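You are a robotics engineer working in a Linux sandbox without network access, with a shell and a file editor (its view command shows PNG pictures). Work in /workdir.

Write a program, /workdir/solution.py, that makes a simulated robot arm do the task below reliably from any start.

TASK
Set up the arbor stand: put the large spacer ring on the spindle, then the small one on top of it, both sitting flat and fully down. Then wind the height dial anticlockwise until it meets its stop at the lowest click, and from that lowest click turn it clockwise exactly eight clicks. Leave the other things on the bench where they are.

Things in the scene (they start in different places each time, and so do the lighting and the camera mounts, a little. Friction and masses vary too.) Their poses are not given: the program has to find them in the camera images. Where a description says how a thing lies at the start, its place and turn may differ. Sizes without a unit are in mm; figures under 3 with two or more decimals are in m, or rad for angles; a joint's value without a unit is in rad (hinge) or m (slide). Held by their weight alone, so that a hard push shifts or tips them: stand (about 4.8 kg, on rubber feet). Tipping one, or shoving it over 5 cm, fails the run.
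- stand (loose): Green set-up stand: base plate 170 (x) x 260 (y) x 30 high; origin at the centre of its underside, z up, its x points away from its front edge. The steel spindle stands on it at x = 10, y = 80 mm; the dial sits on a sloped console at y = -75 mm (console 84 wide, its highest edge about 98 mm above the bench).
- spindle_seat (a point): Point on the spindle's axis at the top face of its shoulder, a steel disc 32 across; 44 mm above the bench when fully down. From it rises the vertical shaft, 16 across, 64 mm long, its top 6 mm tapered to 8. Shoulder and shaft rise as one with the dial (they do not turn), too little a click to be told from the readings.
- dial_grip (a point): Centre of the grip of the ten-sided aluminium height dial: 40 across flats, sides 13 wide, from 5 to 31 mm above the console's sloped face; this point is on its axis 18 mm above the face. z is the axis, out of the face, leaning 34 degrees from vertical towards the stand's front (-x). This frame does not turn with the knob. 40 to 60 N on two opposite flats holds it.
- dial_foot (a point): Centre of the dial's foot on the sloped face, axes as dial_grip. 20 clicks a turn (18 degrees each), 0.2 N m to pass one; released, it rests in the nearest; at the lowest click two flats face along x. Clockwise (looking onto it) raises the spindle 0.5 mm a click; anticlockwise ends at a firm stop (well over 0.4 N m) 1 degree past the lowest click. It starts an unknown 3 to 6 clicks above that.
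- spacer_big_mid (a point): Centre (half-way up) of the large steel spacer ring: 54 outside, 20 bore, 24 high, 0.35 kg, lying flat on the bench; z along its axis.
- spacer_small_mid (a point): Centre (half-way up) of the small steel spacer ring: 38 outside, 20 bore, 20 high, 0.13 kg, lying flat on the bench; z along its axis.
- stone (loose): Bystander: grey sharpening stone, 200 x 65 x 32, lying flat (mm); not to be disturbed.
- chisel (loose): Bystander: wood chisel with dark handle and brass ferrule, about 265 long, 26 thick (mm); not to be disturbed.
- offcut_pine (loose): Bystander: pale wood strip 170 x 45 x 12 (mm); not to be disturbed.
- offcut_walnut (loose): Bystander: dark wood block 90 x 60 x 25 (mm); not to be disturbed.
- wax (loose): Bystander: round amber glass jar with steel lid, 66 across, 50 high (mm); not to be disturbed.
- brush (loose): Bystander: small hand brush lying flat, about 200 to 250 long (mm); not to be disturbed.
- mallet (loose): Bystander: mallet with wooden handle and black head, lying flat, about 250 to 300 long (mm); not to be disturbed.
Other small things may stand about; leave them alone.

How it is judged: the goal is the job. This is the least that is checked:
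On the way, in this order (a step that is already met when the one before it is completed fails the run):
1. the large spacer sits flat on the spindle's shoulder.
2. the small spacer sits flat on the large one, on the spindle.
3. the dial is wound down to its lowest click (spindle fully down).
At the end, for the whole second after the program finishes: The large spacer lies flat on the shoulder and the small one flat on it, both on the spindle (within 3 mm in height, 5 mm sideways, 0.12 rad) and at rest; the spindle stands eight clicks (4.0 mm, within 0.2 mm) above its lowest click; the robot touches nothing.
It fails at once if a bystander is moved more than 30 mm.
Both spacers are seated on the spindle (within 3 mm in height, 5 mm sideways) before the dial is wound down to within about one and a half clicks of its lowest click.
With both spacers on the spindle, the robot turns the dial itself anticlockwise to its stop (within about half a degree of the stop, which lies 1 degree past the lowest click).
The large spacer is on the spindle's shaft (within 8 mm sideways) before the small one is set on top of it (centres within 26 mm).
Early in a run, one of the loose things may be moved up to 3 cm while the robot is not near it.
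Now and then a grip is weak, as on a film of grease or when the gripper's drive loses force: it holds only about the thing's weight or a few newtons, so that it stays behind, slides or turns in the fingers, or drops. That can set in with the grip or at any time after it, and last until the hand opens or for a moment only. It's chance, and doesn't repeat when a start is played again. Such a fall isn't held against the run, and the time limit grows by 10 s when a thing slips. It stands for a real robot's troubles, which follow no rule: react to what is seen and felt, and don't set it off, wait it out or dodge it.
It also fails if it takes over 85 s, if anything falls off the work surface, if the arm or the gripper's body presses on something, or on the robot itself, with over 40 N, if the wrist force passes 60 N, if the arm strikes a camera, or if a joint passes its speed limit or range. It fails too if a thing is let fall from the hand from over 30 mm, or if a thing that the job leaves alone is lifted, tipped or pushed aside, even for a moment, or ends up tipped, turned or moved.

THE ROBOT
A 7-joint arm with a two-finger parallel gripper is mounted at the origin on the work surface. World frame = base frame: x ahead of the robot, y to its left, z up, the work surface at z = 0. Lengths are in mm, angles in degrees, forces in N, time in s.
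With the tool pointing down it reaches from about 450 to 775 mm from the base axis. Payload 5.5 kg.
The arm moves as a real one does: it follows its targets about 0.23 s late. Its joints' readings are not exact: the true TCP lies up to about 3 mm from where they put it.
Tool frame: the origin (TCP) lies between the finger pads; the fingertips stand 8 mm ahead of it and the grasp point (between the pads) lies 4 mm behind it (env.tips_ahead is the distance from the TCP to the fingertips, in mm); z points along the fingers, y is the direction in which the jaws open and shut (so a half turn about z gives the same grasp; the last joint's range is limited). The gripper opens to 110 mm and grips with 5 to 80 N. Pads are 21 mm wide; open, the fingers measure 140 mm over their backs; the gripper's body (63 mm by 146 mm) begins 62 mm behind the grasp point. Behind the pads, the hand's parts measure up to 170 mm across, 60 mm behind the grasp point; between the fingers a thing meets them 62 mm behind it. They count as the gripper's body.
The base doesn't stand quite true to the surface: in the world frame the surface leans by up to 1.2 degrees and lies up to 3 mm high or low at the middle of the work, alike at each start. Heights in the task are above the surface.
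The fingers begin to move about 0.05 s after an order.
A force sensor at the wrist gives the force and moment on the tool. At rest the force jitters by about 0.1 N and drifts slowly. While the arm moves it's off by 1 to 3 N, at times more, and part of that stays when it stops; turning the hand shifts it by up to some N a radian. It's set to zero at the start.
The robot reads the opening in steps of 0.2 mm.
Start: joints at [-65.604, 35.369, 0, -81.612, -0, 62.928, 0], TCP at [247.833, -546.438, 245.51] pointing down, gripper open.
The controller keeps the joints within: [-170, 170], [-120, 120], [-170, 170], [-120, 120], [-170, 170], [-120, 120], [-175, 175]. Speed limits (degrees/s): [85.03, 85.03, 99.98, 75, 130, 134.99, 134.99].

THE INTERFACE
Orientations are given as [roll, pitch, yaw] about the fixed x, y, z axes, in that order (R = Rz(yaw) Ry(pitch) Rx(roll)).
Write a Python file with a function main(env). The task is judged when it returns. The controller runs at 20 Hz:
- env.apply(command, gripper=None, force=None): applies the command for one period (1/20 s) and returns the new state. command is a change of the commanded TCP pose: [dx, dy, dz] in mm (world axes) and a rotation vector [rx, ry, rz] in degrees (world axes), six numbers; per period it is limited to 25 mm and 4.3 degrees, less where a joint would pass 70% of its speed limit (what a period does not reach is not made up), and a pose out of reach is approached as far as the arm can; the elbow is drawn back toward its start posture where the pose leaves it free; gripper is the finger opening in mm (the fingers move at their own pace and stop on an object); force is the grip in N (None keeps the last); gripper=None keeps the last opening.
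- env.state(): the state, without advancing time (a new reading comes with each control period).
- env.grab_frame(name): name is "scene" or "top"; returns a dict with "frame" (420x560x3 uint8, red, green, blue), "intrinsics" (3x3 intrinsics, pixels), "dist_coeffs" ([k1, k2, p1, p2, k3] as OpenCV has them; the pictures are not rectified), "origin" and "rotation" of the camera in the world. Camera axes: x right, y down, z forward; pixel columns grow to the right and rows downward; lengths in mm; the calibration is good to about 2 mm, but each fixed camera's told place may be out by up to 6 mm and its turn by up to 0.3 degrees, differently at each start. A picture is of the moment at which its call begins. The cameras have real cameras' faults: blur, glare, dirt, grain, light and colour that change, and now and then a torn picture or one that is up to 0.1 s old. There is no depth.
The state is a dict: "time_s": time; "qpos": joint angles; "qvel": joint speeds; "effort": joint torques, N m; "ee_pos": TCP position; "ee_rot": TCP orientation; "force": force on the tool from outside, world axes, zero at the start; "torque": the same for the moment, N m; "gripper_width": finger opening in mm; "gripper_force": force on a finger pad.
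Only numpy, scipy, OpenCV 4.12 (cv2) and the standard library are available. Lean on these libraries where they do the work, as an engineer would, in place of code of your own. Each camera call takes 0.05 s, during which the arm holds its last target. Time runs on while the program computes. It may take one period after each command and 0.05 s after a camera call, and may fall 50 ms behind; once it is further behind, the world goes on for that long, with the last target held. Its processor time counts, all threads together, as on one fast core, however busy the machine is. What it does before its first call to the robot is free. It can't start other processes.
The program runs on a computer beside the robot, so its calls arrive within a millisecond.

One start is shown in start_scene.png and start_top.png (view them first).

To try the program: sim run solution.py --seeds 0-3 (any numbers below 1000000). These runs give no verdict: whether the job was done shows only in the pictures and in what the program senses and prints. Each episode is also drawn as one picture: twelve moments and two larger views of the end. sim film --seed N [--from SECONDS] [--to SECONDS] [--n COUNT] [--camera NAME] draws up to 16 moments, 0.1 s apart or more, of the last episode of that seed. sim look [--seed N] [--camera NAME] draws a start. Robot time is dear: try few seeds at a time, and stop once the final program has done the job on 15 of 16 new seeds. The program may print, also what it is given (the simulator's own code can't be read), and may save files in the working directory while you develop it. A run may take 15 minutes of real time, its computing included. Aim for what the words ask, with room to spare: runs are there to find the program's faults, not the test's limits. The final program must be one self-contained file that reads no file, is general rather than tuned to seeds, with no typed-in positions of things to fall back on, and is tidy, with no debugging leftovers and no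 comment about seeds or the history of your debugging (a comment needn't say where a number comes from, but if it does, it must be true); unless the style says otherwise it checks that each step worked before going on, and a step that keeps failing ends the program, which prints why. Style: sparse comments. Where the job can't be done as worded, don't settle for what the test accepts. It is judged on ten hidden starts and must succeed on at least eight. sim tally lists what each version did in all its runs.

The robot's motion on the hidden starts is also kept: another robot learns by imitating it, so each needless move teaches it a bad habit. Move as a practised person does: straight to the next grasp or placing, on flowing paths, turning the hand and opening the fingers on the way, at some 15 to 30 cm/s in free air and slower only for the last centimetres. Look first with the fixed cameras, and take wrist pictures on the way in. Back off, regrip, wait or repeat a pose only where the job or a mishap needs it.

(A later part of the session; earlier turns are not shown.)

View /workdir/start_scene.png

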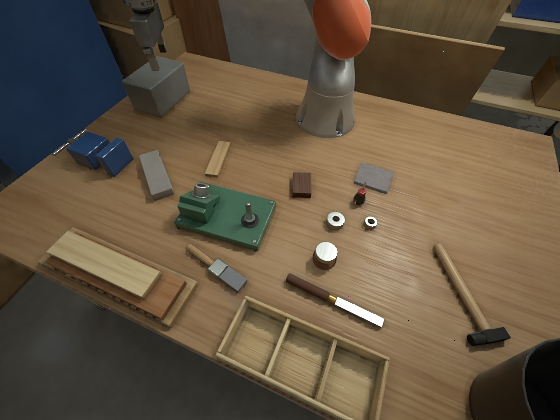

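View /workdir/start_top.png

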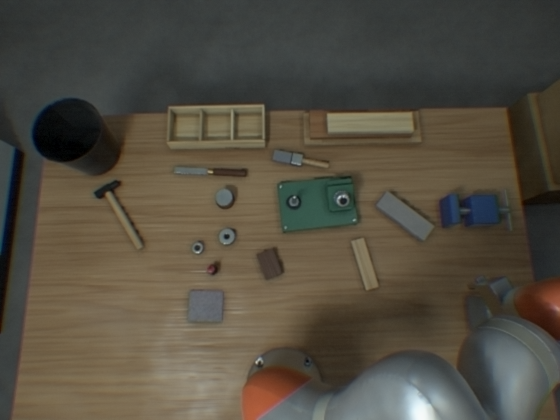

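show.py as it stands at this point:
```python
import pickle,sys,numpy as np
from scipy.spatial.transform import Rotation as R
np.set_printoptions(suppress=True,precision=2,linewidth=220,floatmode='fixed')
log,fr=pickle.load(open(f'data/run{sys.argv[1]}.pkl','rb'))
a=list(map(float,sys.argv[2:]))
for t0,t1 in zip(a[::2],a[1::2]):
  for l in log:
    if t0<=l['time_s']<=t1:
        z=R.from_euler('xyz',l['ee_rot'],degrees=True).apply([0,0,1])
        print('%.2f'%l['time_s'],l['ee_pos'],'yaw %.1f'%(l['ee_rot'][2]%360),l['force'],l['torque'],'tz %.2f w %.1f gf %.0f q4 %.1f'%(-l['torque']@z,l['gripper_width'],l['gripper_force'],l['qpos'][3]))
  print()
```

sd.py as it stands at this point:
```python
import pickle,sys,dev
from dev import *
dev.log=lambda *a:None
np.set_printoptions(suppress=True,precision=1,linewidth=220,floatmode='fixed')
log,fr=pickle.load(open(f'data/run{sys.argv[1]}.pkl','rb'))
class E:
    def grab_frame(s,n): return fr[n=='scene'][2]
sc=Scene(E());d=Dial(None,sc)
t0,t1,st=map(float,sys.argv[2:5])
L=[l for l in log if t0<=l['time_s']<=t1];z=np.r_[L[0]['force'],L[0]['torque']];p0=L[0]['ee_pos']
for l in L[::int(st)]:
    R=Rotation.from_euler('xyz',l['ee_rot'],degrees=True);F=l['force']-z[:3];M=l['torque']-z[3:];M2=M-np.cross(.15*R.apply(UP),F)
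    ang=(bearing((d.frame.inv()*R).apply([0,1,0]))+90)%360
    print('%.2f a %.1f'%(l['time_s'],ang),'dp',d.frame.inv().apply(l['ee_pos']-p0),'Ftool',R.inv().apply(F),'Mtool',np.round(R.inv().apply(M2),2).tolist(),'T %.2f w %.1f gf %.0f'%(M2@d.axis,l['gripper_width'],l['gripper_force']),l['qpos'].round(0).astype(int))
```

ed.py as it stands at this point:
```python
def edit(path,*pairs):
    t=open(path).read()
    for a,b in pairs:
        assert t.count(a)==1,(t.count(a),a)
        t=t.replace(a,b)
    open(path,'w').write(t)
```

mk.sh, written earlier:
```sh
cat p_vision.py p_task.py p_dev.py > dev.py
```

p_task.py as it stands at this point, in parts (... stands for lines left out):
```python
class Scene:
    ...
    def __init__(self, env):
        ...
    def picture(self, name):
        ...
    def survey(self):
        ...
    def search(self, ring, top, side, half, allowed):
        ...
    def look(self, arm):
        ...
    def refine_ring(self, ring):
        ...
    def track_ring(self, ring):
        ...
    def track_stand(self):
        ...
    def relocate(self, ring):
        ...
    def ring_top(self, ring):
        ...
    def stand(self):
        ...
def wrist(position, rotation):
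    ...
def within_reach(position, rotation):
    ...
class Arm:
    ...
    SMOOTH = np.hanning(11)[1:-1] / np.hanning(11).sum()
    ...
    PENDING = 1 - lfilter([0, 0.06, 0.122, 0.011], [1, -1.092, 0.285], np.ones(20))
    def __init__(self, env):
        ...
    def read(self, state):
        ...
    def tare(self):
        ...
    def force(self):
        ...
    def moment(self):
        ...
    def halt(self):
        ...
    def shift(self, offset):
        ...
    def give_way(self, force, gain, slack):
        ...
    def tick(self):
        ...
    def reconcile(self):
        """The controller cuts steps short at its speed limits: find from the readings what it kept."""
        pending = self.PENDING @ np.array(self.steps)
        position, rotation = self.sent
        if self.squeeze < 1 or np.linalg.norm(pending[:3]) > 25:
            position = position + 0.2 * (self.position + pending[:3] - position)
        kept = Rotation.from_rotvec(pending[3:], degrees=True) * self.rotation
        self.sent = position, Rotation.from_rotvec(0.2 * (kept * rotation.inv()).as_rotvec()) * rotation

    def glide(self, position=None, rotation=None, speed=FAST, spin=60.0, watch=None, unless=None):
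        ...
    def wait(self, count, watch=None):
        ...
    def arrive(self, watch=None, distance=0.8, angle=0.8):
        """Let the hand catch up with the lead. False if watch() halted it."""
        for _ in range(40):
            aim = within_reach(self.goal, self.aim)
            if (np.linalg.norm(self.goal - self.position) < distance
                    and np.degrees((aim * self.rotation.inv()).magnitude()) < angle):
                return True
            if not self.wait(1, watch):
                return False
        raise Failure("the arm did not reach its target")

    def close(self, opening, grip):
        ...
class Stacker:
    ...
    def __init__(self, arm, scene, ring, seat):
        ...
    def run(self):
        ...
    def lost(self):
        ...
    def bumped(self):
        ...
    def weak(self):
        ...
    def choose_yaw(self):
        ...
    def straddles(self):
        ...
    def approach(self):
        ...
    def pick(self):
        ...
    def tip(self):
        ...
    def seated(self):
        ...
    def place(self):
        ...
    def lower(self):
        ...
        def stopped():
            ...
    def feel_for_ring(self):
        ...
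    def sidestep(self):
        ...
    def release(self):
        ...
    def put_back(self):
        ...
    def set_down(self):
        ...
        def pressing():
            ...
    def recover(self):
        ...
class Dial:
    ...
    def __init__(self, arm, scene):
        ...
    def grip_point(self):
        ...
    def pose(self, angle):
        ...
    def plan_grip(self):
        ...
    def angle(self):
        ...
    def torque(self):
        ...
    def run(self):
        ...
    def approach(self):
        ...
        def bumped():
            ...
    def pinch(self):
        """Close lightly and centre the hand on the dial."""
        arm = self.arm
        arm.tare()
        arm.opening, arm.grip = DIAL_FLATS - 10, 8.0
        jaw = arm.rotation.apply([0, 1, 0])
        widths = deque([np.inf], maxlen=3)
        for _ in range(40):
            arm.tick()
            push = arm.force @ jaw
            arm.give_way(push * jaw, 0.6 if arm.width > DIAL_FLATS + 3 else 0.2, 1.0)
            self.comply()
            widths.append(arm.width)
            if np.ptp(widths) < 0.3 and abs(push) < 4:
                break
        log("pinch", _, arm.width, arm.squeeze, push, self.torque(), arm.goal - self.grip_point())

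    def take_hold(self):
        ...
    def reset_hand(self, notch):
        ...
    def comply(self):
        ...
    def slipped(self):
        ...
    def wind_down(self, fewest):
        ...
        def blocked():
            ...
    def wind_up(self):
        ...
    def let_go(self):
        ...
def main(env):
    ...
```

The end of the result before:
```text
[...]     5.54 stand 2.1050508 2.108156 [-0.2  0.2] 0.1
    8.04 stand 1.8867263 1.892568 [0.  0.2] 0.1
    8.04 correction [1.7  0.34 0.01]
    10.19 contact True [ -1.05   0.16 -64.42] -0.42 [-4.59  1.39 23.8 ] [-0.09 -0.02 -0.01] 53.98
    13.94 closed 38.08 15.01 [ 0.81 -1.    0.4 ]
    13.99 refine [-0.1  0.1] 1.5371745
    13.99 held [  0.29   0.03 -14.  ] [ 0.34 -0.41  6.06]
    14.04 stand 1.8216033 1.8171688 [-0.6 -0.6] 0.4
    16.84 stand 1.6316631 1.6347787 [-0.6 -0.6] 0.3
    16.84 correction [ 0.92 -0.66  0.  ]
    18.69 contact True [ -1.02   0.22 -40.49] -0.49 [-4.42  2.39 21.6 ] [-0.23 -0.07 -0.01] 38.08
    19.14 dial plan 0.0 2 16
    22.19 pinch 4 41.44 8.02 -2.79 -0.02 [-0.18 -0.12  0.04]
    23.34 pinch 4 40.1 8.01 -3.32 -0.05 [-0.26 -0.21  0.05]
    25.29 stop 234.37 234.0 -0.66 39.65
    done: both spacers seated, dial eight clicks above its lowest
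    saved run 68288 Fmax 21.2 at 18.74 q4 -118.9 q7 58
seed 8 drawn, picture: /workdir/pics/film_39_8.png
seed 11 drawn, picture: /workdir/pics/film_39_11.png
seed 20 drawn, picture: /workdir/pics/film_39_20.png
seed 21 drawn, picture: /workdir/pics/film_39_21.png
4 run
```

```bash
cd /workdir; python3 show.py 68281 17.6 21 | cut -c1-130 | awk 'NR%2'; python3 show.py 68477 16.6 18 | cut -c1-130| awk 'NR%2'; python3 sd.py 68402 20.3 36 4
```

```text
17.64 [528.51 -91.47  98.59] yaw 192.0 [ 0.94 -0.06 -1.32] [ 0.01  0.00 -0.00] tz -0.00 w 36.3 gf 15 q4 -98.3
17.74 [528.50 -91.47  95.58] yaw 192.0 [ 0.67 -0.22 -0.96] [ 0.00 -0.01  0.00] tz 0.00 w 36.3 gf 15 q4 -98.3
17.84 [528.51 -91.49  93.13] yaw 192.0 [ 0.57 -0.01 -1.10] [-0.00 -0.00  0.00] tz 0.00 w 36.3 gf 15 q4 -98.3
17.94 [528.54 -91.45  90.94] yaw 192.0 [ 0.20  0.16 -0.65] [ 0.01 -0.01 -0.00] tz -0.00 w 36.3 gf 15 q4 -98.3
18.04 [528.54 -91.49  89.00] yaw 192.0 [ 0.63 -0.04 -1.39] [ 0.01 -0.02 -0.00] tz -0.00 w 36.3 gf 15 q4 -98.3
18.14 [528.51 -91.51  87.40] yaw 192.0 [ 0.43 -0.10 -0.99] [ 0.01 -0.03  0.00] tz 0.00 w 36.3 gf 15 q4 -98.3
18.24 [528.51 -91.49  86.13] yaw 192.0 [ 0.70  0.20 -1.38] [ 0.02 -0.03  0.00] tz 0.00 w 36.3 gf 15 q4 -98.3
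18.34 [528.51 -91.43  85.09] yaw 192.0 [ 0.63 -0.10 -1.12] [ 0.01 -0.04  0.00] tz 0.00 w 36.3 gf 15 q4 -98.3
18.44 [528.52 -91.49  84.18] yaw 192.0 [ 0.55  0.02 -1.39] [ 0.01 -0.03  0.00] tz 0.00 w 36.3 gf 15 q4 -98.3
18.54 [528.52 -91.51  83.33] yaw 192.0 [ 0.62  0.01 -0.74] [ 0.01 -0.04  0.00] tz 0.00 w 36.3 gf 15 q4 -98.3
18.64 [528.54 -91.48  82.51] yaw 192.0 [ 0.34  0.20 -1.03] [ 0.01 -0.05 -0.00] tz -0.00 w 36.3 gf 15 q4 -98.3
18.74 [528.53 -91.50  81.71] yaw 192.0 [ 0.61  0.24 -0.99] [ 0.01 -0.04  0.00] tz 0.00 w 36.3 gf 15 q4 -98.3
18.84 [528.56 -91.48  80.99] yaw 192.0 [0.29 0.31 2.11] [ 0.04  0.04 -0.00] tz -0.00 w 36.3 gf 15 q4 -98.3
18.94 [528.58 -91.49  80.18] yaw 192.0 [0.19 0.28 1.98] [0.06 0.02 0.00] tz 0.00 w 36.3 gf 15 q4 -98.3
19.04 [528.57 -91.50  79.35] yaw 192.0 [0.20 0.46 1.71] [0.07 0.03 0.00] tz 0.00 w 36.3 gf 15 q4 -98.3
19.14 [528.56 -91.48  78.56] yaw 192.0 [0.20 0.54 1.87] [0.08 0.03 0.00] tz 0.00 w 36.3 gf 15 q4 -98.3
19.24 [528.58 -91.49  77.83] yaw 192.0 [0.21 0.33 1.94] [0.08 0.02 0.00] tz 0.00 w 36.3 gf 15 q4 -98.3
19.34 [528.60 -91.47  77.23] yaw 192.0 [0.42 0.36 1.78] [0.07 0.03 0.00] tz 0.00 w 36.3 gf 15 q4 -98.3
19.44 [528.56 -91.51  76.80] yaw 192.0 [0.38 0.40 1.62] [0.05 0.03 0.01] tz 0.01 w 36.3 gf 15 q4 -98.3
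19.54 [528.56 -91.52  76.57] yaw 192.0 [0.27 0.19 1.78] [0.04 0.03 0.01] tz 0.01 w 36.3 gf 15 q4 -98.3
19.64 [528.57 -91.49  76.47] yaw 192.0 [0.34 0.08 1.81] [0.00 0.03 0.00] tz 0.00 w 36.3 gf 15 q4 -98.3
19.74 [528.59 -91.51  76.45] yaw 192.0 [ 0.41 -0.13  1.74] [-0.03  0.03  0.00] tz 0.00 w 36.3 gf 15 q4 -98.3
19.84 [528.54 -91.52  76.39] yaw 192.0 [ 0.25 -0.31  1.81] [-0.06  0.03  0.00] tz 0.00 w 36.3 gf 15 q4 -98.3
19.94 [528.59 -91.52  76.42] yaw 192.0 [ 0.39 -0.33  1.79] [-0.06  0.04 -0.00] tz -0.00 w 36.3 gf 15 q4 -98.3
20.04 [528.61 -91.50  76.42] yaw 192.0 [ 0.24 -0.42  1.78] [-0.05  0.04  0.00] tz 0.00 w 36.3 gf 15 q4 -98.3
20.14 [528.57 -91.54  76.39] yaw 192.0 [ 0.33 -0.32  1.92] [-0.05  0.04 -0.00] tz -0.00 w 36.3 gf 15 q4 -98.3
20.24 [528.57 -91.54  76.40] yaw 192.0 [ 0.31 -0.34  1.82] [-0.05  0.04  0.01] tz 0.01 w 36.3 gf 15 q4 -98.3
20.34 [528.58 -91.52  76.41] yaw 192.0 [ 0.32 -0.24  1.71] [-0.05  0.05  0.00] tz 0.00 w 36.3 gf 15 q4 -98.3
20.44 [528.56 -91.52  76.39] yaw 192.0 [ 0.25 -0.30  1.68] [-0.05  0.04  0.01] tz 0.01 w 36.3 gf 15 q4 -98.3
20.54 [528.56 -91.52  76.38] yaw 192.0 [ 0.33 -0.19  1.69] [-0.05  0.04  0.00] tz 0.00 w 36.3 gf 15 q4 -98.3
20.64 [528.58 -91.47  76.42] yaw 192.0 [ 0.31 -0.26  1.64] [-0.05  0.04  0.00] tz 0.00 w 36.3 gf 15 q4 -98.3
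20.74 [528.57 -91.56  76.40] yaw 192.0 [ 0.41 -0.21  1.71] [-0.05  0.03  0.01] tz 0.01 w 36.3 gf 15 q4 -98.3
20.84 [528.57 -91.56  76.40] yaw 192.0 [ 0.33 -0.19  1.69] [-0.05  0.03  0.01] tz 0.01 w 36.3 gf 15 q4 -98.3
20.94 [528.56 -91.53  76.39] yaw 192.0 [ 0.28 -0.33  1.73] [-0.05  0.03  0.01] tz 0.01 w 36.3 gf 15 q4 -98.3

16.63 [612.70  11.28  92.82] yaw 183.7 [-0.30  1.96 -0.73] [ 0.52 -0.00  0.01] tz 0.01 w 36.3 gf 15 q4 -83.3
16.73 [612.70  11.27  90.77] yaw 183.7 [-0.68  1.98 -0.74] [ 0.48 -0.01  0.00] tz 0.00 w 36.3 gf 15 q4 -83.3
16.83 [612.70  11.26  88.96] yaw 183.7 [-0.64  1.50 -0.99] [ 0.45 -0.01  0.01] tz 0.01 w 36.3 gf 15 q4 -83.3
16.93 [612.71  11.30  87.54] yaw 183.7 [-0.40  0.80 -0.69] [ 0.41 -0.02  0.01] tz 0.01 w 36.3 gf 15 q4 -83.3
17.03 [612.72  11.34  86.41] yaw 183.7 [-0.44  1.26 -0.64] [ 0.37 -0.03  0.01] tz 0.01 w 36.3 gf 15 q4 -83.3
17.13 [612.69  11.30  85.45] yaw 183.7 [-0.54  0.91 -0.75] [ 0.36 -0.03  0.01] tz 0.01 w 36.3 gf 15 q4 -83.3
17.23 [612.73  11.36  84.61] yaw 183.7 [-0.25  0.71 -0.77] [ 0.33 -0.02  0.01] tz 0.01 w 36.3 gf 15 q4 -83.3
17.33 [612.70  11.36  83.76] yaw 183.7 [-0.56  0.35 -0.72] [ 0.32 -0.03  0.01] tz 0.01 w 36.3 gf 15 q4 -83.3
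17.43 [612.75  11.34  83.02] yaw 183.7 [-0.99  0.38  1.58] [0.30 0.04 0.01] tz 0.01 w 36.3 gf 15 q4 -83.3
17.53 [612.74  11.36  82.17] yaw 183.7 [-0.99  0.57  1.61] [0.30 0.04 0.02] tz 0.02 w 36.3 gf 15 q4 -83.3
17.63 [612.79  11.31  81.42] yaw 183.7 [-0.66  0.60  1.70] [0.28 0.03 0.01] tz 0.01 w 36.3 gf 15 q4 -83.3
17.73 [612.77  11.36  80.62] yaw 183.7 [-0.75  0.30  1.67] [0.28 0.03 0.02] tz 0.02 w 36.3 gf 15 q4 -83.3
17.83 [612.83  11.36  80.02] yaw 183.7 [-3.54  0.56 16.44] [0.40 0.63 0.02] tz 0.02 w 36.3 gf 15 q4 -83.3
17.93 [612.58  11.15  79.89] yaw 183.7 [-0.70 -0.77 -0.34] [-0.00  0.03  0.01] tz 0.01 w 45.2 gf 0 q4 -83.3
20.33 a 90.1 dp [0.0 0.0 0.0] Ftool [0.0 0.0 0.0] Mtool [0.0, 0.0, 0.0] T 0.00 w 62.0 gf 0 [ -50   45   25 -115   65   19  -17]
20.53 a 90.1 dp [ 0.1 -0.1 -2.3] Ftool [ 0.4 -0.6  0.1] Mtool [-0.09, -0.06, -0.0] T -0.02 w 62.0 gf 0 [ -51   45   25 -115   64   18  -17]
20.73 a 90.1 dp [ 1.2 -0.2 -2.7] Ftool [ 0.7 15.5 -5.6] Mtool [-0.97, -0.09, -0.03] T -0.24 w 42.8 gf 8 [ -51   45   26 -114   64   18  -17]
20.93 a 90.1 dp [ 2.2 -0.1 -2.7] Ftool [ 1.2 15.6 -6.0] Mtool [-0.95, -0.09, -0.02] T -0.24 w 41.0 gf 8 [ -51   45   26 -114   64   18  -16]
21.13 a 90.1 dp [ 2.9 -0.0 -2.6] Ftool [ 1.4  7.9 -1.8] Mtool [-0.58, -0.05, -0.03] T -0.13 w 40.1 gf 8 [ -51   45   26 -114   63   18  -15]
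21.33 a 90.1 dp [ 3.2 -0.1 -2.6] Ftool [1.2 0.5 0.4] Mtool [-0.19, -0.05, -0.03] T -0.02 w 39.6 gf 48 [ -51   45   26 -114   63   18  -15]
21.53 a 90.2 dp [ 3.3 -0.2 -2.6] Ftool [ 0.5 -2.8  0.0] Mtool [-0.08, -0.06, -0.01] T -0.01 w 39.6 gf 48 [ -51   45   26 -114   62   18  -15]
21.73 a 91.3 dp [ 3.3 -0.2 -2.6] Ftool [ 0.6 -3.0  0.9] Mtool [-0.19, -0.05, 0.05] T -0.10 w 39.6 gf 48 [ -51   45   26 -114   61   18  -15]
21.93 a 94.6 dp [ 3.3 -0.1 -2.6] Ftool [ 0.7 -1.7  0.8] Mtool [-0.29, -0.09, 0.11] T -0.19 w 39.6 gf 48 [ -50   45   25 -114   59   18  -15]
22.13 a 99.0 dp [ 3.4 -0.1 -2.6] Ftool [ 0.7 -1.3  1.4] Mtool [-0.18, -0.13, -0.02] T -0.03 w 39.6 gf 48 [ -48   44   24 -113   56   19  -15]
22.33 a 103.7 dp [ 3.4 -0.0 -2.6] Ftool [0.4 0.4 2.3] Mtool [-0.11, -0.06, -0.12] T 0.08 w 39.6 gf 48 [ -47   44   23 -113   52   19  -15]
22.53 a 108.3 dp [ 3.5  0.1 -2.6] Ftool [0.9 1.9 3.5] Mtool [-0.43, -0.22, 0.01] T -0.13 w 39.6 gf 48 [ -45   43   21 -112   49   20  -16]
22.73 a 113.0 dp [ 3.6  0.1 -2.7] Ftool [0.3 2.8 2.9] Mtool [-0.62, -0.2, 0.07] T -0.24 w 39.6 gf 48 [ -44   43   20 -112   47   20  -17]
22.93 a 117.7 dp [ 3.6  0.2 -2.7] Ftool [0.7 3.8 1.2] Mtool [-0.37, -0.19, -0.07] T -0.04 w 39.6 gf 48 [ -42   42   19 -111   44   20  -18]
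23.13 a 122.4 dp [ 3.7  0.3 -2.7] Ftool [0.4 4.4 0.1] Mtool [-0.46, -0.13, -0.09] T -0.04 w 39.6 gf 48 [ -41   42   19 -111   41   20  -18]
23.33 a 127.1 dp [ 3.7  0.3 -2.8] Ftool [0.4 4.2 0.8] Mtool [-0.78, -0.25, 0.03] T -0.25 w 39.6 gf 48 [ -39   41   18 -111   38   20  -19]
23.53 a 131.8 dp [ 3.8  0.4 -2.8] Ftool [-0.0  4.7  1.3] Mtool [-0.68, -0.28, 0.07] T -0.25 w 39.6 gf 48 [ -38   41   17 -111   36   20  -21]
23.73 a 136.5 dp [ 3.8  0.5 -2.8] Ftool [0.0 5.5 1.3] Mtool [-0.45, -0.3, -0.06] T -0.07 w 39.6 gf 48 [ -37   41   16 -110   33   20  -22]
23.93 a 141.2 dp [ 3.9  0.5 -2.8] Ftool [-0.1  5.5  0.5] Mtool [-0.59, -0.3, -0.05] T -0.12 w 39.6 gf 48 [ -35   40   15 -110   30   20  -23]
24.13 a 145.9 dp [ 4.0  0.6 -2.8] Ftool [-0.2  5.4  0.2] Mtool [-0.74, -0.38, 0.11] T -0.31 w 39.6 gf 48 [ -34   40   14 -110   28   19  -24]
24.33 a 150.5 dp [ 4.0  0.7 -2.9] Ftool [0.0 5.5 0.4] Mtool [-0.6, -0.43, 0.08] T -0.24 w 39.6 gf 48 [ -33   40   14 -110   25   19  -25]
24.53 a 155.1 dp [ 4.0  0.8 -2.9] Ftool [-0.0  5.4  0.5] Mtool [-0.48, -0.41, -0.0] T -0.13 w 39.6 gf 48 [ -31   39   13 -110   22   18  -26]
24.73 a 158.6 dp [ 4.1  0.9 -2.9] Ftool [0.2 4.8 0.8] Mtool [-0.56, -0.42, -0.02] T -0.13 w 39.6 gf 48 [ -30   39   13 -111   20   18  -27]
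24.93 a 161.4 dp [ 4.1  1.0 -2.9] Ftool [0.3 4.9 0.5] Mtool [-0.51, -0.45, 0.08] T -0.22 w 39.6 gf 48 [ -30   39   12 -111   19   18  -27]
25.13 a 163.8 dp [ 4.1  1.1 -2.9] Ftool [-0.1  4.7  0.4] Mtool [-0.76, -0.48, 0.74] T -0.92 w 39.6 gf 48 [ -29   39   12 -111   17   17  -28]
25.33 a 164.4 dp [ 4.1  1.2 -2.9] Ftool [-0.3  3.3 -0.9] Mtool [-0.75, -0.46, 1.16] T -1.32 w 39.6 gf 48 [ -29   39   12 -111   17   17  -28]
25.53 a 163.3 dp [ 4.1  1.2 -2.9] Ftool [ 0.6  1.3 -1.5] Mtool [-0.35, -0.47, 0.34] T -0.43 w 39.6 gf 48 [ -29   39   12 -111   17   17  -27]
25.73 a 160.3 dp [ 4.1  1.2 -2.9] Ftool [ 0.6 -0.3 -2.9] Mtool [-0.21, -0.38, -0.05] T -0.01 w 39.6 gf 48 [ -30   39   13 -111   18   18  -26]
25.93 a 156.0 dp [ 4.1  1.0 -2.9] Ftool [ 0.5 -0.8 -3.3] Mtool [-0.06, -0.37, -0.13] T 0.10 w 39.6 gf 48 [ -32   39   14 -110   20   18  -25]
26.13 a 151.4 dp [ 4.1  1.0 -2.9] Ftool [ 0.4 -1.2 -2.7] Mtool [-0.08, -0.42, -0.0] T -0.02 w 39.6 gf 48 [ -34   40   15 -110   22   18  -23]
26.33 a 146.7 dp [ 4.1  0.9 -2.8] Ftool [-0.1 -2.1 -1.9] Mtool [-0.16, -0.38, 0.01] T -0.06 w 39.6 gf 48 [ -35   40   16 -110   24   19  -21]
26.53 a 142.0 dp [ 4.1  0.8 -2.8] Ftool [-0.1 -3.0 -2.1] Mtool [0.02, -0.33, -0.12] T 0.12 w 39.6 gf 48 [ -37   41   17 -110   26   19  -20]
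26.73 a 137.3 dp [ 4.0  0.7 -2.8] Ftool [-0.3 -3.5 -2.2] Mtool [0.07, -0.36, -0.13] T 0.14 w 39.6 gf 48 [ -38   41   18 -110   28   19  -18]
26.93 a 132.6 dp [ 4.0  0.6 -2.8] Ftool [-0.6 -4.1 -2.5] Mtool [-0.06, -0.42, -0.04] T 0.02 w 39.6 gf 48 [ -40   41   20 -111   30   19  -16]
27.13 a 127.9 dp [ 4.0  0.5 -2.7] Ftool [-1.6 -3.8 -2.3] Mtool [-0.03, -0.27, -0.06] T 0.04 w 39.6 gf 48 [ -42   42   21 -111   32   19  -15]
27.33 a 123.2 dp [ 3.9  0.5 -2.7] Ftool [-1.5 -4.5 -1.6] Mtool [0.16, -0.26, -0.19] T 0.23 w 39.6 gf 48 [ -43   42   22 -111   34   19  -13]
27.53 a 118.5 dp [ 3.9  0.4 -2.7] Ftool [-1.5 -4.5 -2.2] Mtool [0.11, -0.31, -0.14] T 0.16 w 39.6 gf 48 [ -45   43   24 -111   36   19  -12]
27.73 a 113.8 dp [ 3.8  0.3 -2.7] Ftool [-1.7 -4.3 -3.2] Mtool [-0.13, -0.3, -0.03] T -0.01 w 39.6 gf 48 [ -47   44   25 -112   38   18  -10]
27.93 a 109.1 dp [ 3.7  0.2 -2.6] Ftool [-1.5 -4.7 -3.6] Mtool [-0.01, -0.24, -0.08] T 0.07 w 39.6 gf 48 [ -49   44   26 -112   40   18   -9]
28.13 a 104.4 dp [ 3.6  0.1 -2.6] Ftool [-1.4 -5.7 -3.0] Mtool [0.2, -0.23, -0.18] T 0.23 w 39.6 gf 48 [ -51   45   28 -113   42   17   -8]
28.33 a 99.7 dp [ 3.5  0.0 -2.5] Ftool [-2.0 -4.9 -2.4] Mtool [0.09, -0.18, -0.08] T 0.10 w 39.6 gf 48 [ -53   46   30 -113   45   16   -7]
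28.53 a 95.0 dp [ 3.5 -0.0 -2.5] Ftool [-2.1 -3.9 -2.8] Mtool [0.03, -0.15, -0.0] T 0.01 w 39.6 gf 48 [ -55   47   32 -114   47   15   -5]
28.73 a 90.3 dp [ 3.4 -0.0 -2.5] Ftool [-2.0 -4.1 -5.1] Mtool [0.08, -0.09, -0.06] T 0.08 w 39.6 gf 48 [ -57   48   34 -114   49   14   -4]
28.93 a 85.6 dp [ 3.3 -0.1 -2.4] Ftool [-1.9 -3.2 -4.9] Mtool [0.41, -0.16, -0.12] T 0.23 w 39.6 gf 48 [ -59   49   36 -115   51   12   -3]
29.13 a 80.9 dp [ 3.2 -0.2 -2.4] Ftool [-1.3 -2.5 -6.2] Mtool [0.05, -0.23, -0.04] T 0.05 w 39.6 gf 48 [ -62   50   39 -116   53   10   -2]
29.33 a 76.3 dp [ 3.1 -0.3 -2.3] Ftool [-1.8 -2.0 -3.7] Mtool [-0.02, -0.15, 0.08] T -0.09 w 39.6 gf 48 [ -64   52   41 -116   54    8    0]
29.53 a 73.3 dp [ 3.0 -0.3 -2.2] Ftool [-2.8 -2.6  4.4] Mtool [0.05, -0.16, 0.05] T -0.04 w 39.6 gf 48 [ -66   53   43 -117   55    6    1]
29.73 a 72.4 dp [ 3.2 -0.1 -2.0] Ftool [ 0.5 -0.7 -0.1] Mtool [-0.0, -0.09, 0.05] T -0.05 w 49.5 gf 0 [ -66   54   44 -117   55    6    1]
29.93 a 72.9 dp [ 3.2 -0.1 -2.0] Ftool [ 0.4 -1.1 -0.3] Mtool [-0.05, -0.08, 0.05] T -0.07 w 50.0 gf 0 [ -66   54   44 -117   53    6    3]
30.13 a 77.2 dp [ 3.3 -0.0 -2.1] Ftool [ 0.6 -0.3  0.5] Mtool [0.03, -0.09, 0.03] T -0.02 w 50.0 gf 0 [ -65   52   42 -116   49    8    4]
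30.33 a 84.9 dp [ 3.3  0.0 -2.3] Ftool [ 1.0 -0.6 -0.7] Mtool [-0.07, -0.15, 0.01] T -0.03 w 50.0 gf 0 [ -61   50   39 -115   44   10    3]
30.53 a 93.7 dp [ 3.3  0.1 -2.1] Ftool [ 0.5 -1.0  0.3] Mtool [-0.17, -0.06, 0.0] T -0.05 w 50.0 gf 0 [ -58   48   36 -114   39   13    2]
30.73 a 102.6 dp [ 3.2 -0.0 -2.0] Ftool [ 0.1 -0.4  0.3] Mtool [-0.13, -0.02, -0.02] T -0.01 w 50.0 gf 0 [ -55   47   33 -113   34   15    1]
30.93 a 111.6 dp [ 3.2 -0.1 -1.9] Ftool [-0.1  0.6 -0.1] Mtool [-0.03, -0.01, -0.02] T 0.01 w 50.0 gf 0 [ -51   45   30 -112   29   16   -1]
31.13 a 120.6 dp [ 3.1 -0.2 -1.9] Ftool [0.0 0.1 0.0] Mtool [-0.16, -0.05, -0.02] T -0.03 w 50.0 gf 0 [ -49   44   28 -111   25   17   -4]
31.33 a 129.6 dp [ 3.1 -0.2 -1.9] Ftool [-1.1 -0.4 -0.2] Mtool [-0.28, 0.1, -0.01] T -0.07 w 50.0 gf 0 [ -46   43   26 -111   20   18   -6]
31.53 a 137.9 dp [ 3.2 -0.2 -1.9] Ftool [-0.6  1.0  0.3] Mtool [-0.12, -0.01, -0.01] T -0.02 w 50.0 gf 0 [ -43   42   24 -110   16   18   -9]
31.73 a 142.5 dp [ 3.4 -0.3 -1.9] Ftool [-0.5  0.6 -0.2] Mtool [-0.21, -0.05, -0.0] T -0.05 w 50.0 gf 0 [ -41   42   23 -110   14   18  -10]
31.93 a 143.8 dp [ 4.0  0.4 -1.9] Ftool [-1.7 13.8 -3.3] Mtool [-1.01, -0.17, 0.03] T -0.31 w 40.1 gf 8 [ -41   41   23 -110   13   18  -10]
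32.13 a 144.1 dp [ 4.1  0.5 -1.8] Ftool [-1.5  8.5 -1.5] Mtool [-0.73, -0.17, 0.03] T -0.24 w 40.1 gf 8 [ -41   41   23 -110   13   18  -10]
32.33 a 144.1 dp [ 4.3  0.7 -1.8] Ftool [-1.4  3.1  1.5] Mtool [-0.43, -0.13, 0.03] T -0.15 w 39.6 gf 48 [ -41   41   23 -110   13   18  -10]
32.53 a 144.1 dp [ 4.4  0.8 -1.8] Ftool [-1.2  0.1  2.5] Mtool [-0.28, -0.14, 0.01] T -0.09 w 39.6 gf 48 [ -41   41   23 -110   13   18  -10]
32.73 a 143.4 dp [ 4.3  0.8 -1.8] Ftool [-1.1 -1.9  0.1] Mtool [-0.15, -0.07, -0.03] T -0.02 w 39.6 gf 48 [ -41   41   23 -110   14   18  -10]
32.93 a 140.5 dp [ 4.3  0.7 -1.8] Ftool [-0.7 -2.8 -1.8] Mtool [-0.04, -0.03, -0.14] T 0.12 w 39.6 gf 48 [ -42   42   23 -110   15   18   -9]
33.13 a 136.3 dp [ 4.2  0.6 -1.8] Ftool [-0.9 -2.4 -3.0] Mtool [0.09, -0.1, -0.12] T 0.14 w 39.6 gf 48 [ -43   42   24 -110   17   18   -8]
33.33 a 131.7 dp [ 4.2  0.5 -1.8] Ftool [-1.0 -2.7 -3.2] Mtool [-0.1, -0.14, -0.0] T -0.03 w 39.6 gf 48 [ -45   43   25 -111   19   18   -7]
33.53 a 127.0 dp [ 4.2  0.4 -1.7] Ftool [-1.9 -3.3 -2.8] Mtool [-0.02, -0.05, -0.06] T 0.05 w 39.6 gf 48 [ -46   43   27 -111   21   18   -5]
33.73 a 122.3 dp [ 4.1  0.3 -1.7] Ftool [-2.6 -4.4 -2.2] Mtool [0.1, 0.03, -0.18] T 0.20 w 39.6 gf 48 [ -48   44   28 -111   23   17   -4]
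33.93 a 117.6 dp [ 4.0  0.2 -1.7] Ftool [-2.7 -4.0 -1.7] Mtool [0.11, -0.03, -0.11] T 0.14 w 39.6 gf 48 [ -50   44   29 -111   26   17   -2]
34.13 a 112.9 dp [ 4.0  0.1 -1.7] Ftool [-2.8 -3.5 -2.7] Mtool [0.03, 0.0, -0.03] T 0.04 w 39.6 gf 48 [ -51   45   30 -112   28   16   -1]
34.33 a 108.2 dp [ 3.8  0.0 -1.6] Ftool [-2.2 -4.2 -2.6] Mtool [0.14, 0.05, -0.06] T 0.10 w 39.6 gf 48 [ -53   46   32 -112   30   16    1]
34.53 a 103.6 dp [ 3.7 -0.1 -1.6] Ftool [-2.1 -4.5 -2.8] Mtool [0.33, 0.01, -0.17] T 0.26 w 39.6 gf 48 [ -55   47   33 -113   32   15    2]
34.73 a 98.9 dp [ 3.7 -0.1 -1.5] Ftool [-1.9 -4.0 -3.1] Mtool [0.18, -0.05, -0.08] T 0.13 w 39.6 gf 48 [ -57   47   35 -113   34   14    4]
34.93 a 94.3 dp [ 3.6 -0.2 -1.5] Ftool [-2.3 -3.5 -2.3] Mtool [-0.0, 0.03, 0.01] T -0.01 w 39.6 gf 48 [ -58   48   36 -114   35   13    5]
35.13 a 91.3 dp [ 3.5 -0.3 -1.4] Ftool [-2.9 -2.1  1.2] Mtool [-0.11, 0.02, 0.02] T -0.05 w 39.6 gf 48 [ -60   49   38 -114   36   12    6]
35.33 a 90.4 dp [ 3.5 -0.1 -1.3] Ftool [ 0.5 -0.4 -0.1] Mtool [-0.06, -0.07, 0.0] T -0.02 w 60.5 gf 0 [ -60   49   38 -114   36   11    7]
35.53 a 90.2 dp [3.5 0.0 1.1] Ftool [ 0.0 -0.0  1.0] Mtool [-0.01, -0.01, 0.0] T -0.01 w 62.0 gf 0 [ -61   49   39 -115   35   11    8]
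35.73 a 90.1 dp [ 3.7 -0.1 16.4] Ftool [ 0.0 -0.4  0.6] Mtool [-0.07, -0.0, 0.01] T -0.02 w 62.0 gf 0 [ -62   47   39 -116   35   13    9]
35.93 a 90.1 dp [ 3.9 -0.3 38.8] Ftool [ 0.2 -0.0 -0.3] Mtool [-0.01, -0.01, 0.01] T -0.01 w 62.0 gf 0 [ -64   44   40 -118   35   14   10]
```

```bash
cd /workdir; python3 - <<'E'
from ed import edit
edit('p_task.py',
('''        raise Failure("the arm did not reach its target")
''','''        if np.linalg.norm(self.goal - self.position) > distance + 5:
            raise Failure("the arm did not reach its target")
        return True
'''),
("for _ in range(40):\n            aim","for _ in range(24):\n            aim"),
('''        if self.squeeze < 1 or np.linalg.norm(pending[:3]) > 25:
''','''        if self.squeeze < 1 or np.abs(steps[:, :2]).max() > 2.5:
'''),
("pending = self.PENDING @ np.array(self.steps)","steps = np.array(self.steps)\n        pending = self.PENDING @ steps"),
)
E
sh mk.sh; cat p_vision.py p_task.py > touch.py; cat >> touch.py <<'E'
def log(*a): pass
def main(env):
    arm,sc=Arm(env),Scene(env)
    def touch(p,h):
        arm.glide(above(p,h+8+14),speed=150);arm.glide(above(p,h+8+6),speed=30);arm.arrive();arm.tare()
        arm.glide(above(p,h+8-6),speed=2.5,watch=lambda:arm.force[2]>3);q=arm.position.copy();arm.shift(UP)
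        print('T',*np.round([q[0],q[1],q[2]-8-h,q[2]-8-h-bench(q)],2));arm.glide(above(p,150),speed=200)
    s=Stacker(arm,sc,LARGE,0);s.approach();touch(sc.ring_top(LARGE),0)
    arm.opening=0;sc.look(arm);sc.track_stand();st=sc.stand()
    for l in ([-55,5,0.],[65,5,0.]):
        p=st.point(np.array(l));arm.glide(above(p,150),downward(st.yaw+90));touch(p,30)
E
sim run touch.py --seeds 8,11,20,21 | grep -E "seed .*:|T |Error"
```

```text
seed 8: ran (22.14 s, 0.14 s of it while the program computed)
    T 528.37 213.1 -1.83 -0.17
    T 466.34 -49.85 -3.33 -0.32
    T 585.66 -36.51 -2.6 -0.23
seed 11: ran (22.53 s, 0.08 s of it while the program computed)
    T 516.52 205.99 -2.01 -0.26
    T 451.16 -149.36 -3.79 -0.3
    T 568.4 -175.08 -3.28 -0.27
seed 20: ran (21.82 s, 0.17 s of it while the program computed)
    T 510.86 215.36 -1.91 -0.18
    T 562.65 -73.16 -2.89 -0.26
    T 680.47 -50.31 -2.09 -0.14
seed 21: ran (22.36 s, 0.21 s of it while the program computed)
    T 554.51 261.24 -1.35 -0.02
    T 495.08 -141.38 -3.55 -0.31
    T 613.06 -163.53 -2.97 -0.24
seed 8 drawn, picture: /workdir/pics/film_43_8.png
seed 11 drawn, picture: /workdir/pics/film_43_11.png
seed 20 drawn, picture: /workdir/pics/film_43_20.png
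seed 21 drawn, picture: /workdir/pics/film_43_21.png
```

```bash
cd /workdir; cat > flt.sh <<'E'
cut -c1-170 $1 | grep -v -E "^ +[0-9.]+ (hand.*\] $|ring|yaw|refine|held|survey|stand [0-9. ]+\[ *-?[01]\.[0-9]* +-?[01]\.)|printed:|drawn"
E
cp dev.py inj.py; cat >> inj.py <<'E'
_ap=Rec.apply;S={'n':0,'d':0,'w':0}
def ap(s,c,g=None,f=None):
    st=s.e.state()
    if st['gripper_force']>10 and abs(st['gripper_width']-54)<2 and st['ee_pos'][2]>130 and S['n']==0 and st['ee_pos'][1]<150: S['n']=1;print('INJECT drop',st['ee_pos'])
    if 0<S['n']<4: S['n']+=1;g=66
    if f==48: S['d']+=1
    if 85<S['d']<100: f=5
    return _ap(s,c,g,f)
Rec.apply=ap
E
sim run inj.py --seeds 1,3 > out.txt; sh flt.sh out.txt; sim run dev.py --seeds 2,5,12,13 > out2.txt; sh flt.sh out2.txt
```

```text
seed 1: ran (19.27 s, 0.17 s of it while the program computed)
  peaks (forces smoothed over 0.04 s; joint_speed as a share of its limit): {'wrist_N': 5.14, 'joint_speed': 0.37}
    5.95 closed 54.43 15.0 [-2.4  -1.02 -0.19]
    INJECT drop [586.12 142.79 148.34]
    large spacer: it slipped from the fingers
    16.82 feel 42.11
    stopped: the large spacer was not found lying flat after it got away
    saved run 70085 Fmax 5.8 at 6.45 q4 -103.8 q7 56
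seed 3: ran (42.27 s, 0.17 s of it while the program computed)
  peaks (forces smoothed over 0.04 s; joint_speed as a share of its limit): {'wrist_N': 16.2, 'joint_speed': 0.67}
    3.76 hand [538.47 166.22 160.84] [-2.3 -0.5] [6.01 0.78] STALE
    5.66 closed 52.42 15.0 [-1.28 -1.49  2.1 ]
    INJECT drop [518.75 141.45 147.37]
    large spacer: it slipped from the fingers
    9.77 relocated 1.0 0.24
    13.37 closed 54.21 15.0 [-1.33 -1.28  1.16]
    15.42 correction [ 1.07 -2.85 -0.01]
    17.47 contact True [  0.     0.   -63.72] 0.28 [-3.65  1.64 17.72] [-0.11 -0.09  0.  ] 54.21
    21.02 closed 36.74 15.01 [-0.21 -0.73 -1.16]
    23.67 correction [ 1.   -2.11 -0.  ]
    25.42 contact True [  0.01  -0.03 -39.78] 0.22 [-4.11  2.   16.82] [-0.17 -0.17  0.  ] 36.74
    25.87 dial plan 0.0 2 16
    29.12 pinch 11 39.87 8.0 3.74 -0.01 [0.49 1.29 0.91]
    32.12 stop 235.01 234.0 -0.71 39.65
    dial: the grip slipped; counting again from the stop
    34.02 pinch 4 40.1 5.0 2.85 0.0 [0.55 0.32 0.82]
    34.17 stop 180.01 198.0 0.0 40.1
    dial: the grip slipped; counting again from the stop
    34.57 pinch 4 39.87 5.0 -0.44 -0.0 [0.56 0.43 0.8 ]
    37.02 stop 235.02 234.0 -0.52 39.65
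    done: both spacers seated, dial eight clicks above its lowest
    saved run 70520 Fmax 17.8 at 28.67 q4 -115.2 q7 69
2 run
seed 2: ran (35.13 s, 0.23 s of it while the program computed)
  peaks (forces smoothed over 0.04 s; joint_speed as a share of its limit): {'wrist_N': 18.52, 'joint_speed': 0.67}
    5.03 closed 52.64 14.99 [ 3.12  1.1  -3.62]
    5.12 stand 1.8068933 2.0635698 [ 9.66 27.04] 0.04
    large spacer: it slipped from the fingers
    7.98 relocated 0.0 2.06
    11.18 closed 53.76 15.01 [ 0.21 -0.59  1.09]
    13.48 correction [ 2.34 -0.23  0.01]
    15.53 contact True [  0.12  -0.04 -63.66] 0.34 [-3.91  1.01 17.71] [-0.13 -0.23 -0.  ] 53.76
    19.23 closed 38.08 15.01 [ 1.38  0.03 -0.8 ]
    22.03 correction [ 0.95 -0.65  0.  ]
    23.83 contact True [  0.19  -0.03 -39.93] 0.07 [-3.87  1.69 20.1 ] [-0.28 -0.13 -0.  ] 38.08
    24.28 dial plan 0.0 2 16
    26.83 pinch 4 40.1 8.01 1.89 -0.0 [0.04 0.15 0.16]
    29.88 stop 235.64 234.0 -0.76 39.65
    done: both spacers seated, dial eight clicks above its lowest
    saved run 71510 Fmax 19.5 at 23.88 q4 -118.4 q7 69
seed 5: ran (32.38 s, 0.13 s of it while the program computed)
  peaks (forces smoothed over 0.04 s; joint_speed as a share of its limit): {'wrist_N': 17.32, 'joint_speed': 0.55}
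    5.33 closed 53.98 15.01 [-1.03 -0.39  1.36]
    5.43 stand 1.2300895 2.0038624 [ 18.76 -13.7 ] -0.01
    8.13 correction [-0.6  -3.46 -0.02]
    10.13 contact True [  0.12   0.12 -63.17] 0.83 [-4.32  2.69 17.91] [-0.15 -0.22  0.02] 53.98
    13.98 closed 37.63 15.0 [-0.43 -0.53 -0.54]
    16.93 stand 1.5169529 1.5326376 [ 0.  -2.6] 0.1
    16.93 correction [-0.34 -4.71 -0.02]
    19.08 contact True [  0.34   2.29 -39.3 ] 0.7 [-3.29  3.78 14.86] [-0.15 -0.07  0.01] 37.63
    19.53 dial plan 0.0 2 16
    22.68 pinch 12 41.44 8.01 3.02 0.01 [1.83 2.87 1.52]
    23.83 pinch 4 39.87 8.0 -2.37 -0.04 [1.78 2.8  1.53]
    27.13 stop 271.01 270.0 -0.7 39.65
    done: both spacers seated, dial eight clicks above its lowest
    saved run 71248 Fmax 17.1 at 22.43 q4 -110.7 q7 79
seed 12: ran (29.93 s, 0.13 s of it while the program computed)
  peaks (forces smoothed over 0.04 s; joint_speed as a share of its limit): {'wrist_N': 18.78, 'joint_speed': 0.52}
    5.83 closed 54.43 15.01 [ 1.03 -1.49  0.08]
    5.93 stand 1.3431674 2.2785141 [20.23  8.99] -0.03
    8.28 correction [ 1.66 -2.78 -0.  ]
    10.43 contact True [ -0.09   0.72 -64.36] -0.36 [-5.73  2.52 21.13] [-0.14 -0.07  0.02] 54.43
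    13.58 closed 37.41 15.0 [ 1.55 -0.75 -1.26]
    15.83 correction [ 1.45 -1.57  0.  ]
    17.68 contact True [ -0.01   0.47 -40.36] -0.36 [-5.63  2.22 19.87] [-0.1  -0.13  0.01] 37.41
    18.13 dial plan 0.0 2 16
    21.53 pinch 12 41.44 8.01 3.1 0.04 [1.57 2.24 1.23]
    22.68 pinch 4 39.87 8.0 -1.41 -0.02 [1.56 2.22 1.23]
    24.68 stop 235.02 234.0 -0.61 39.65
    done: both spacers seated, dial eight clicks above its lowest
    saved run 71220 Fmax 19.7 at 17.73 q4 -116.9 q7 70
seed 13: ran (30.1 s, 0.15 s of it while the program computed)
  peaks (forces smoothed over 0.04 s; joint_speed as a share of its limit): {'wrist_N': 16.1, 'joint_speed': 0.67}
    6.00 closed 53.31 15.0 [ 0.12  0.06 -0.03]
    8.85 correction [ 2.48 -3.46 -0.  ]
    11.00 contact True [  0.16  -0.04 -64.32] -0.32 [-3.56  1.41 19.97] [-0.17 -0.09 -0.  ] 53.31
    14.35 closed 38.3 15.01 [ 1.18 -1.17 -1.17]
    16.70 correction [ 1.73 -0.79  0.01]
    18.50 contact True [ -0.01   0.01 -40.19] -0.19 [-3.52  1.95 12.77] [-0.06 -0.13 -0.  ] 38.3
    18.95 dial plan 0.0 2 16
    21.70 pinch 8 41.44 8.02 3.64 0.01 [0.17 0.55 0.49]
    22.85 pinch 4 40.1 8.0 -2.54 -0.04 [0.14 0.5  0.49]
    24.85 stop 235.01 234.0 -0.91 39.65
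    done: both spacers seated, dial eight clicks above its lowest
    saved run 71161 Fmax 16.7 at 11.00 q4 -111.5 q7 69
4 run
```

View /workdir/pics/film_44_1.png

```bash
cd /workdir; grep drawn out.txt out2.txt; sed -n '/^seed 5:/,/^seed 12:/p' out2.txt | cut -c1-130; python3 show.py 71510 4.9 7 | cut -c1-130
```

```text
The path /workdir/pics/film_44_1.png does not exist. Please provide a valid path.
```

```text
out.txt:seed 1 drawn, picture: /workdir/pics/film_45_1.png
out.txt:seed 3 drawn, picture: /workdir/pics/film_45_3.png
out2.txt:seed 2 drawn, picture: /workdir/pics/film_49_2.png
out2.txt:seed 5 drawn, picture: /workdir/pics/film_49_5.png
out2.txt:seed 12 drawn, picture: /workdir/pics/film_49_12.png
out2.txt:seed 13 drawn, picture: /workdir/pics/film_49_13.png
seed 5: ran (32.38 s, 0.13 s of it while the program computed)
  peaks (forces smoothed over 0.04 s; joint_speed as a share of its limit): {'wrist_N': 17.32, 'joint_speed': 0.55}
  printed:
    0.10 survey Stand(centre=array([ 613.34, -112.14]), yaw=np.float64(-5.310594177246093)) 2.0061493
    0.23 yaw 169.17 189.17
    2.68 hand [512.34 -94.34 190.23] [-1.2 -0.5] [4.77 2.12] 
    2.68 ring 2.8200343 [395.21 249.7   21.82]
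    2.68 yaw 179.02 189.02
    3.63 hand [446.85 144.12 161.56] [0.  0.4] [5.38 0.34] 
    3.63 ring 2.0691137 [394.48 249.52  21.82]
    4.08 hand [403.24 231.95 140.43] [-0.6  0.4] [2.23 1.24] 
    4.08 ring 2.240793 [392.51 250.84  21.82]
    5.33 closed 53.98 15.01 [-1.03 -0.39  1.36]
    5.38 hand [392.33 250.67  11.77] [ 0.1 -0.5] [-0.01  0.03] 
    5.38 refine [-0.1  0.1] 1.7162448
    5.38 held [  2.61  -0.04 -14.  ] [ 2.61  0.07 10.06]
    5.43 stand 1.2300895 2.0038624 [ 18.76 -13.7 ] -0.01
    8.13 hand [643.87 -42.29 139.95] [1.1 0.7] [-0.53  0.55] 
    8.13 stand 1.7219676 1.728915 [0.6 0.8] 0.0
    8.13 correction [-0.6  -3.46 -0.02]
    10.13 contact True [  0.12   0.12 -63.17] 0.83 [-4.32  2.69 17.91] [-0.15 -0.22  0.02] 53.98
    10.28 hand [646.19 -47.1   58.81] [ 0.  -0.2] [-0.   -0.02] 
    10.68 yaw 173.55 183.55
    12.28 hand [538.96 251.06 148.53] [-0.7 -0.1] [6.15 0.33] 
    12.28 ring 4.118206 [498.23 364.96  18.8 ]
    12.73 hand [504.79 344.86 138.63] [-0.1 -0.1] [2.56 1.21] 
    12.73 ring 4.184709 [498.64 365.19  18.8 ]
    13.98 closed 37.63 15.0 [-0.43 -0.53 -0.54]
    14.03 hand [498.52 365.1   12.67] [-0.1  0. ] [0.01 0.03] 
    14.03 refine [0.3 0.2] 1.3080187
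    14.03 held [  0.02  -0.   -14.  ] [0.06 0.33 6.14]
    14.08 stand 1.7635401 1.7678827 [0.2 0.8] 0.3
    16.93 hand [647.24 -42.64 140.  ] [0.6 0.4] [-0.57  0.36] 
    16.93 stand 1.5169529 1.5326376 [ 0.  -2.6] 0.1
    16.93 correction [-0.34 -4.71 -0.02]
    19.08 contact True [  0.34   2.29 -39.3 ] 0.7 [-3.29  3.78 14.86] [-0.15 -0.07  0.01] 37.63
    19.23 hand [649.1  -47.75  82.64] [-0.1 -0.1] [-0.06 -0.03] 
    19.53 dial plan 0.0 2 16
    20.88 hand [ 590.56 -183.    131.07] [-0.4  0.1] [-1.44 -0.84] 
    22.68 pinch 12 41.44 8.01 3.02 0.01 [1.83 2.87 1.52]
    23.83 pinch 4 39.87 8.0 -2.37 -0.04 [1.78 2.8  1.53]
    27.13 stop 271.01 270.0 -0.7 39.65
    done: both spacers seated, dial eight clicks above its lowest
    saved run 71248 Fmax 17.1 at 22.43 q4 -110.7 q7 79
seed 12: ran (29.93 s, 0.13 s of it while the program computed)
4.92 [447.95 165.12  12.00] yaw 137.2 [-0.06 -0.12 -0.15] [ 0.01 -0.00 -0.01] tz -0.01 w 71.9 gf 0 q4 -107.9
4.97 [447.97 165.10  11.66] yaw 137.2 [-0.04 -0.11 -0.38] [ 0.00  0.00 -0.01] tz -0.01 w 62.9 gf 0 q4 -107.9
5.03 [447.96 165.10  11.59] yaw 137.2 [ 2.70  1.48 -2.60] [ 0.21 -0.36  0.01] tz 0.01 w 52.6 gf 15 q4 -107.9
5.12 [447.98 165.12  11.67] yaw 137.2 [ 0.18 -0.06 -2.72] [ 0.01  0.00 -0.00] tz -0.00 w 52.6 gf 15 q4 -107.9
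5.17 [448.04 165.18  11.75] yaw 137.2 [ 0.12  0.11 -2.82] [ 0.01  0.00 -0.00] tz -0.00 w 52.6 gf 15 q4 -107.9
5.22 [448.01 165.17  11.85] yaw 137.2 [ 0.11  0.07 -2.97] [ 0.02  0.00 -0.00] tz -0.00 w 52.6 gf 15 q4 -107.9
5.28 [448.01 165.14  12.13] yaw 137.2 [ 0.24  0.04 -3.11] [ 0.01 -0.00 -0.00] tz -0.00 w 52.6 gf 15 q4 -107.9
5.33 [447.97 165.18  12.84] yaw 137.2 [ 0.32  0.19 -3.59] [ 0.02  0.00 -0.00] tz -0.00 w 52.6 gf 15 q4 -107.9
5.38 [447.96 165.15  14.36] yaw 137.2 [-0.17  0.53 -4.20] [0.01 0.00 0.00] tz 0.00 w 52.6 gf 15 q4 -107.9
5.42 [447.95 165.14  16.94] yaw 137.2 [-0.25  0.64 -4.10] [ 0.02  0.01 -0.00] tz -0.00 w 52.6 gf 15 q4 -108.0
5.47 [447.97 165.13  20.89] yaw 137.2 [ 0.04 -0.28 -4.60] [ 0.01  0.01 -0.00] tz -0.00 w 52.6 gf 15 q4 -108.1
5.53 [448.04 165.15  26.30] yaw 137.2 [-1.20  0.08 -4.24] [ 0.01  0.01 -0.00] tz -0.00 w 52.6 gf 15 q4 -108.2
5.58 [448.08 165.16  33.08] yaw 137.2 [-0.69  0.95 -3.79] [0.01 0.01 0.00] tz 0.00 w 52.6 gf 15 q4 -108.3
5.62 [448.28 165.21  41.03] yaw 137.2 [-0.09  0.35 -3.57] [0.02 0.00 0.00] tz 0.00 w 52.6 gf 15 q4 -108.4
5.67 [448.45 165.26  49.87] yaw 137.2 [ 0.75 -0.20 -4.02] [ 0.02 -0.00  0.00] tz 0.00 w 52.6 gf 15 q4 -108.5
5.72 [448.51 165.31  59.31] yaw 137.2 [ 0.66 -0.44 -2.61] [ 0.01  0.01 -0.00] tz -0.00 w 52.6 gf 15 q4 -108.6
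5.78 [448.63 165.31  69.23] yaw 137.2 [ 0.27 -0.51 -2.26] [0.01 0.00 0.00] tz 0.00 w 52.6 gf 15 q4 -108.7
5.83 [448.77 165.35  79.46] yaw 137.2 [ 0.21  0.29 -1.59] [-0.00  0.01  0.01] tz 0.01 w 52.4 gf 15 q4 -108.7
5.88 [448.91 165.26  89.76] yaw 137.2 [ 0.42 -1.18 -1.02] [0.03 0.02 0.00] tz 0.00 w 52.2 gf 15 q4 -108.7
5.92 [449.31 164.89  99.97] yaw 137.2 [-0.91 -0.65  0.73] [ 0.04  0.04 -0.00] tz -0.00 w 45.5 gf 0 q4 -108.6
5.97 [450.16 164.02 109.66] yaw 137.2 [-1.06  1.55  0.26] [ 0.06  0.05 -0.01] tz -0.01 w 43.2 gf 0 q4 -108.5
6.03 [451.79 162.18 118.48] yaw 137.2 [-1.14  1.49  1.76] [ 0.07  0.07 -0.00] tz -0.00 w 52.4 gf 0 q4 -108.2
6.08 [454.40 159.20 126.07] yaw 137.2 [-2.00  1.23  2.26] [ 0.07  0.07 -0.00] tz -0.00 w 64.7 gf 0 q4 -107.9
6.12 [458.01 155.01 132.22] yaw 137.2 [-0.69  0.86  1.63] [ 0.05  0.05 -0.00] tz -0.00 w 69.4 gf 0 q4 -107.4
6.17 [462.34 150.06 136.97] yaw 137.2 [-0.22  1.13  1.37] [0.03 0.03 0.00] tz 0.00 w 71.2 gf 0 q4 -106.9
6.22 [467.02 144.64 140.54] yaw 137.2 [-0.04 -0.05  0.76] [-0.00 -0.00  0.01] tz 0.01 w 71.7 gf 0 q4 -106.3
6.28 [471.45 139.37 143.32] yaw 137.2 [ 0.51 -1.76  0.17] [-0.03 -0.03 -0.00] tz -0.00 w 71.9 gf 0 q4 -105.8
6.33 [475.29 134.67 145.80] yaw 137.2 [ 0.71 -0.13 -0.26] [-0.03 -0.04 -0.01] tz -0.01 w 71.9 gf 0 q4 -105.3
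6.38 [478.33 130.53 148.33] yaw 137.2 [ 0.62  0.40 -0.66] [-0.01 -0.04 -0.00] tz -0.00 w 71.9 gf 0 q4 -104.9
6.42 [480.68 126.52 151.21] yaw 137.2 [ 0.69  0.24 -0.61] [ 0.02 -0.03  0.01] tz 0.01 w 71.9 gf 0 q4 -104.6
6.47 [482.44 122.12 154.36] yaw 137.2 [0.85 1.62 0.44] [ 0.06 -0.02  0.00] tz 0.00 w 71.9 gf 0 q4 -104.4
6.53 [483.88 116.71 157.74] yaw 137.2 [ 1.07  0.80 -0.44] [ 0.09 -0.01 -0.00] tz -0.00 w 71.9 gf 0 q4 -104.3
6.58 [485.03 109.82 160.94] yaw 137.2 [ 0.76  1.48 -0.70] [ 0.10 -0.00  0.00] tz 0.00 w 71.9 gf 0 q4 -104.3
6.62 [486.13 101.31 163.86] yaw 137.2 [-0.43  0.57  0.17] [ 0.10  0.00 -0.00] tz -0.00 w 71.9 gf 0 q4 -104.4
6.67 [487.13  91.31 166.35] yaw 137.2 [-0.37  0.93 -0.66] [0.07 0.00 0.00] tz 0.00 w 71.9 gf 0 q4 -104.5
6.72 [488.07  80.08 168.48] yaw 137.2 [ 1.11  2.14 -0.33] [0.06 0.00 0.00] tz 0.00 w 71.9 gf 0 q4 -104.6
6.78 [488.97  67.99 170.28] yaw 137.2 [ 0.76  1.69 -0.27] [ 0.04  0.00 -0.00] tz -0.00 w 71.9 gf 0 q4 -104.7
6.83 [489.85  55.25 171.87] yaw 137.2 [1.67 0.83 0.60] [0.03 0.00 0.00] tz 0.00 w 71.9 gf 0 q4 -104.8
6.88 [490.62  42.09 173.28] yaw 137.2 [ 0.73 -0.02  2.08] [ 0.02 -0.00  0.00] tz 0.00 w 71.9 gf 0 q4 -104.8
6.92 [491.35  28.61 174.59] yaw 137.2 [ 0.61 -0.03  1.83] [ 0.02  0.00 -0.00] tz -0.00 w 71.9 gf 0 q4 -104.8
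6.97 [492.11  14.97 175.86] yaw 137.2 [-0.50 -0.47 -0.52] [0.01 0.00 0.00] tz 0.00 w 71.9 gf 0 q4 -104.8
```

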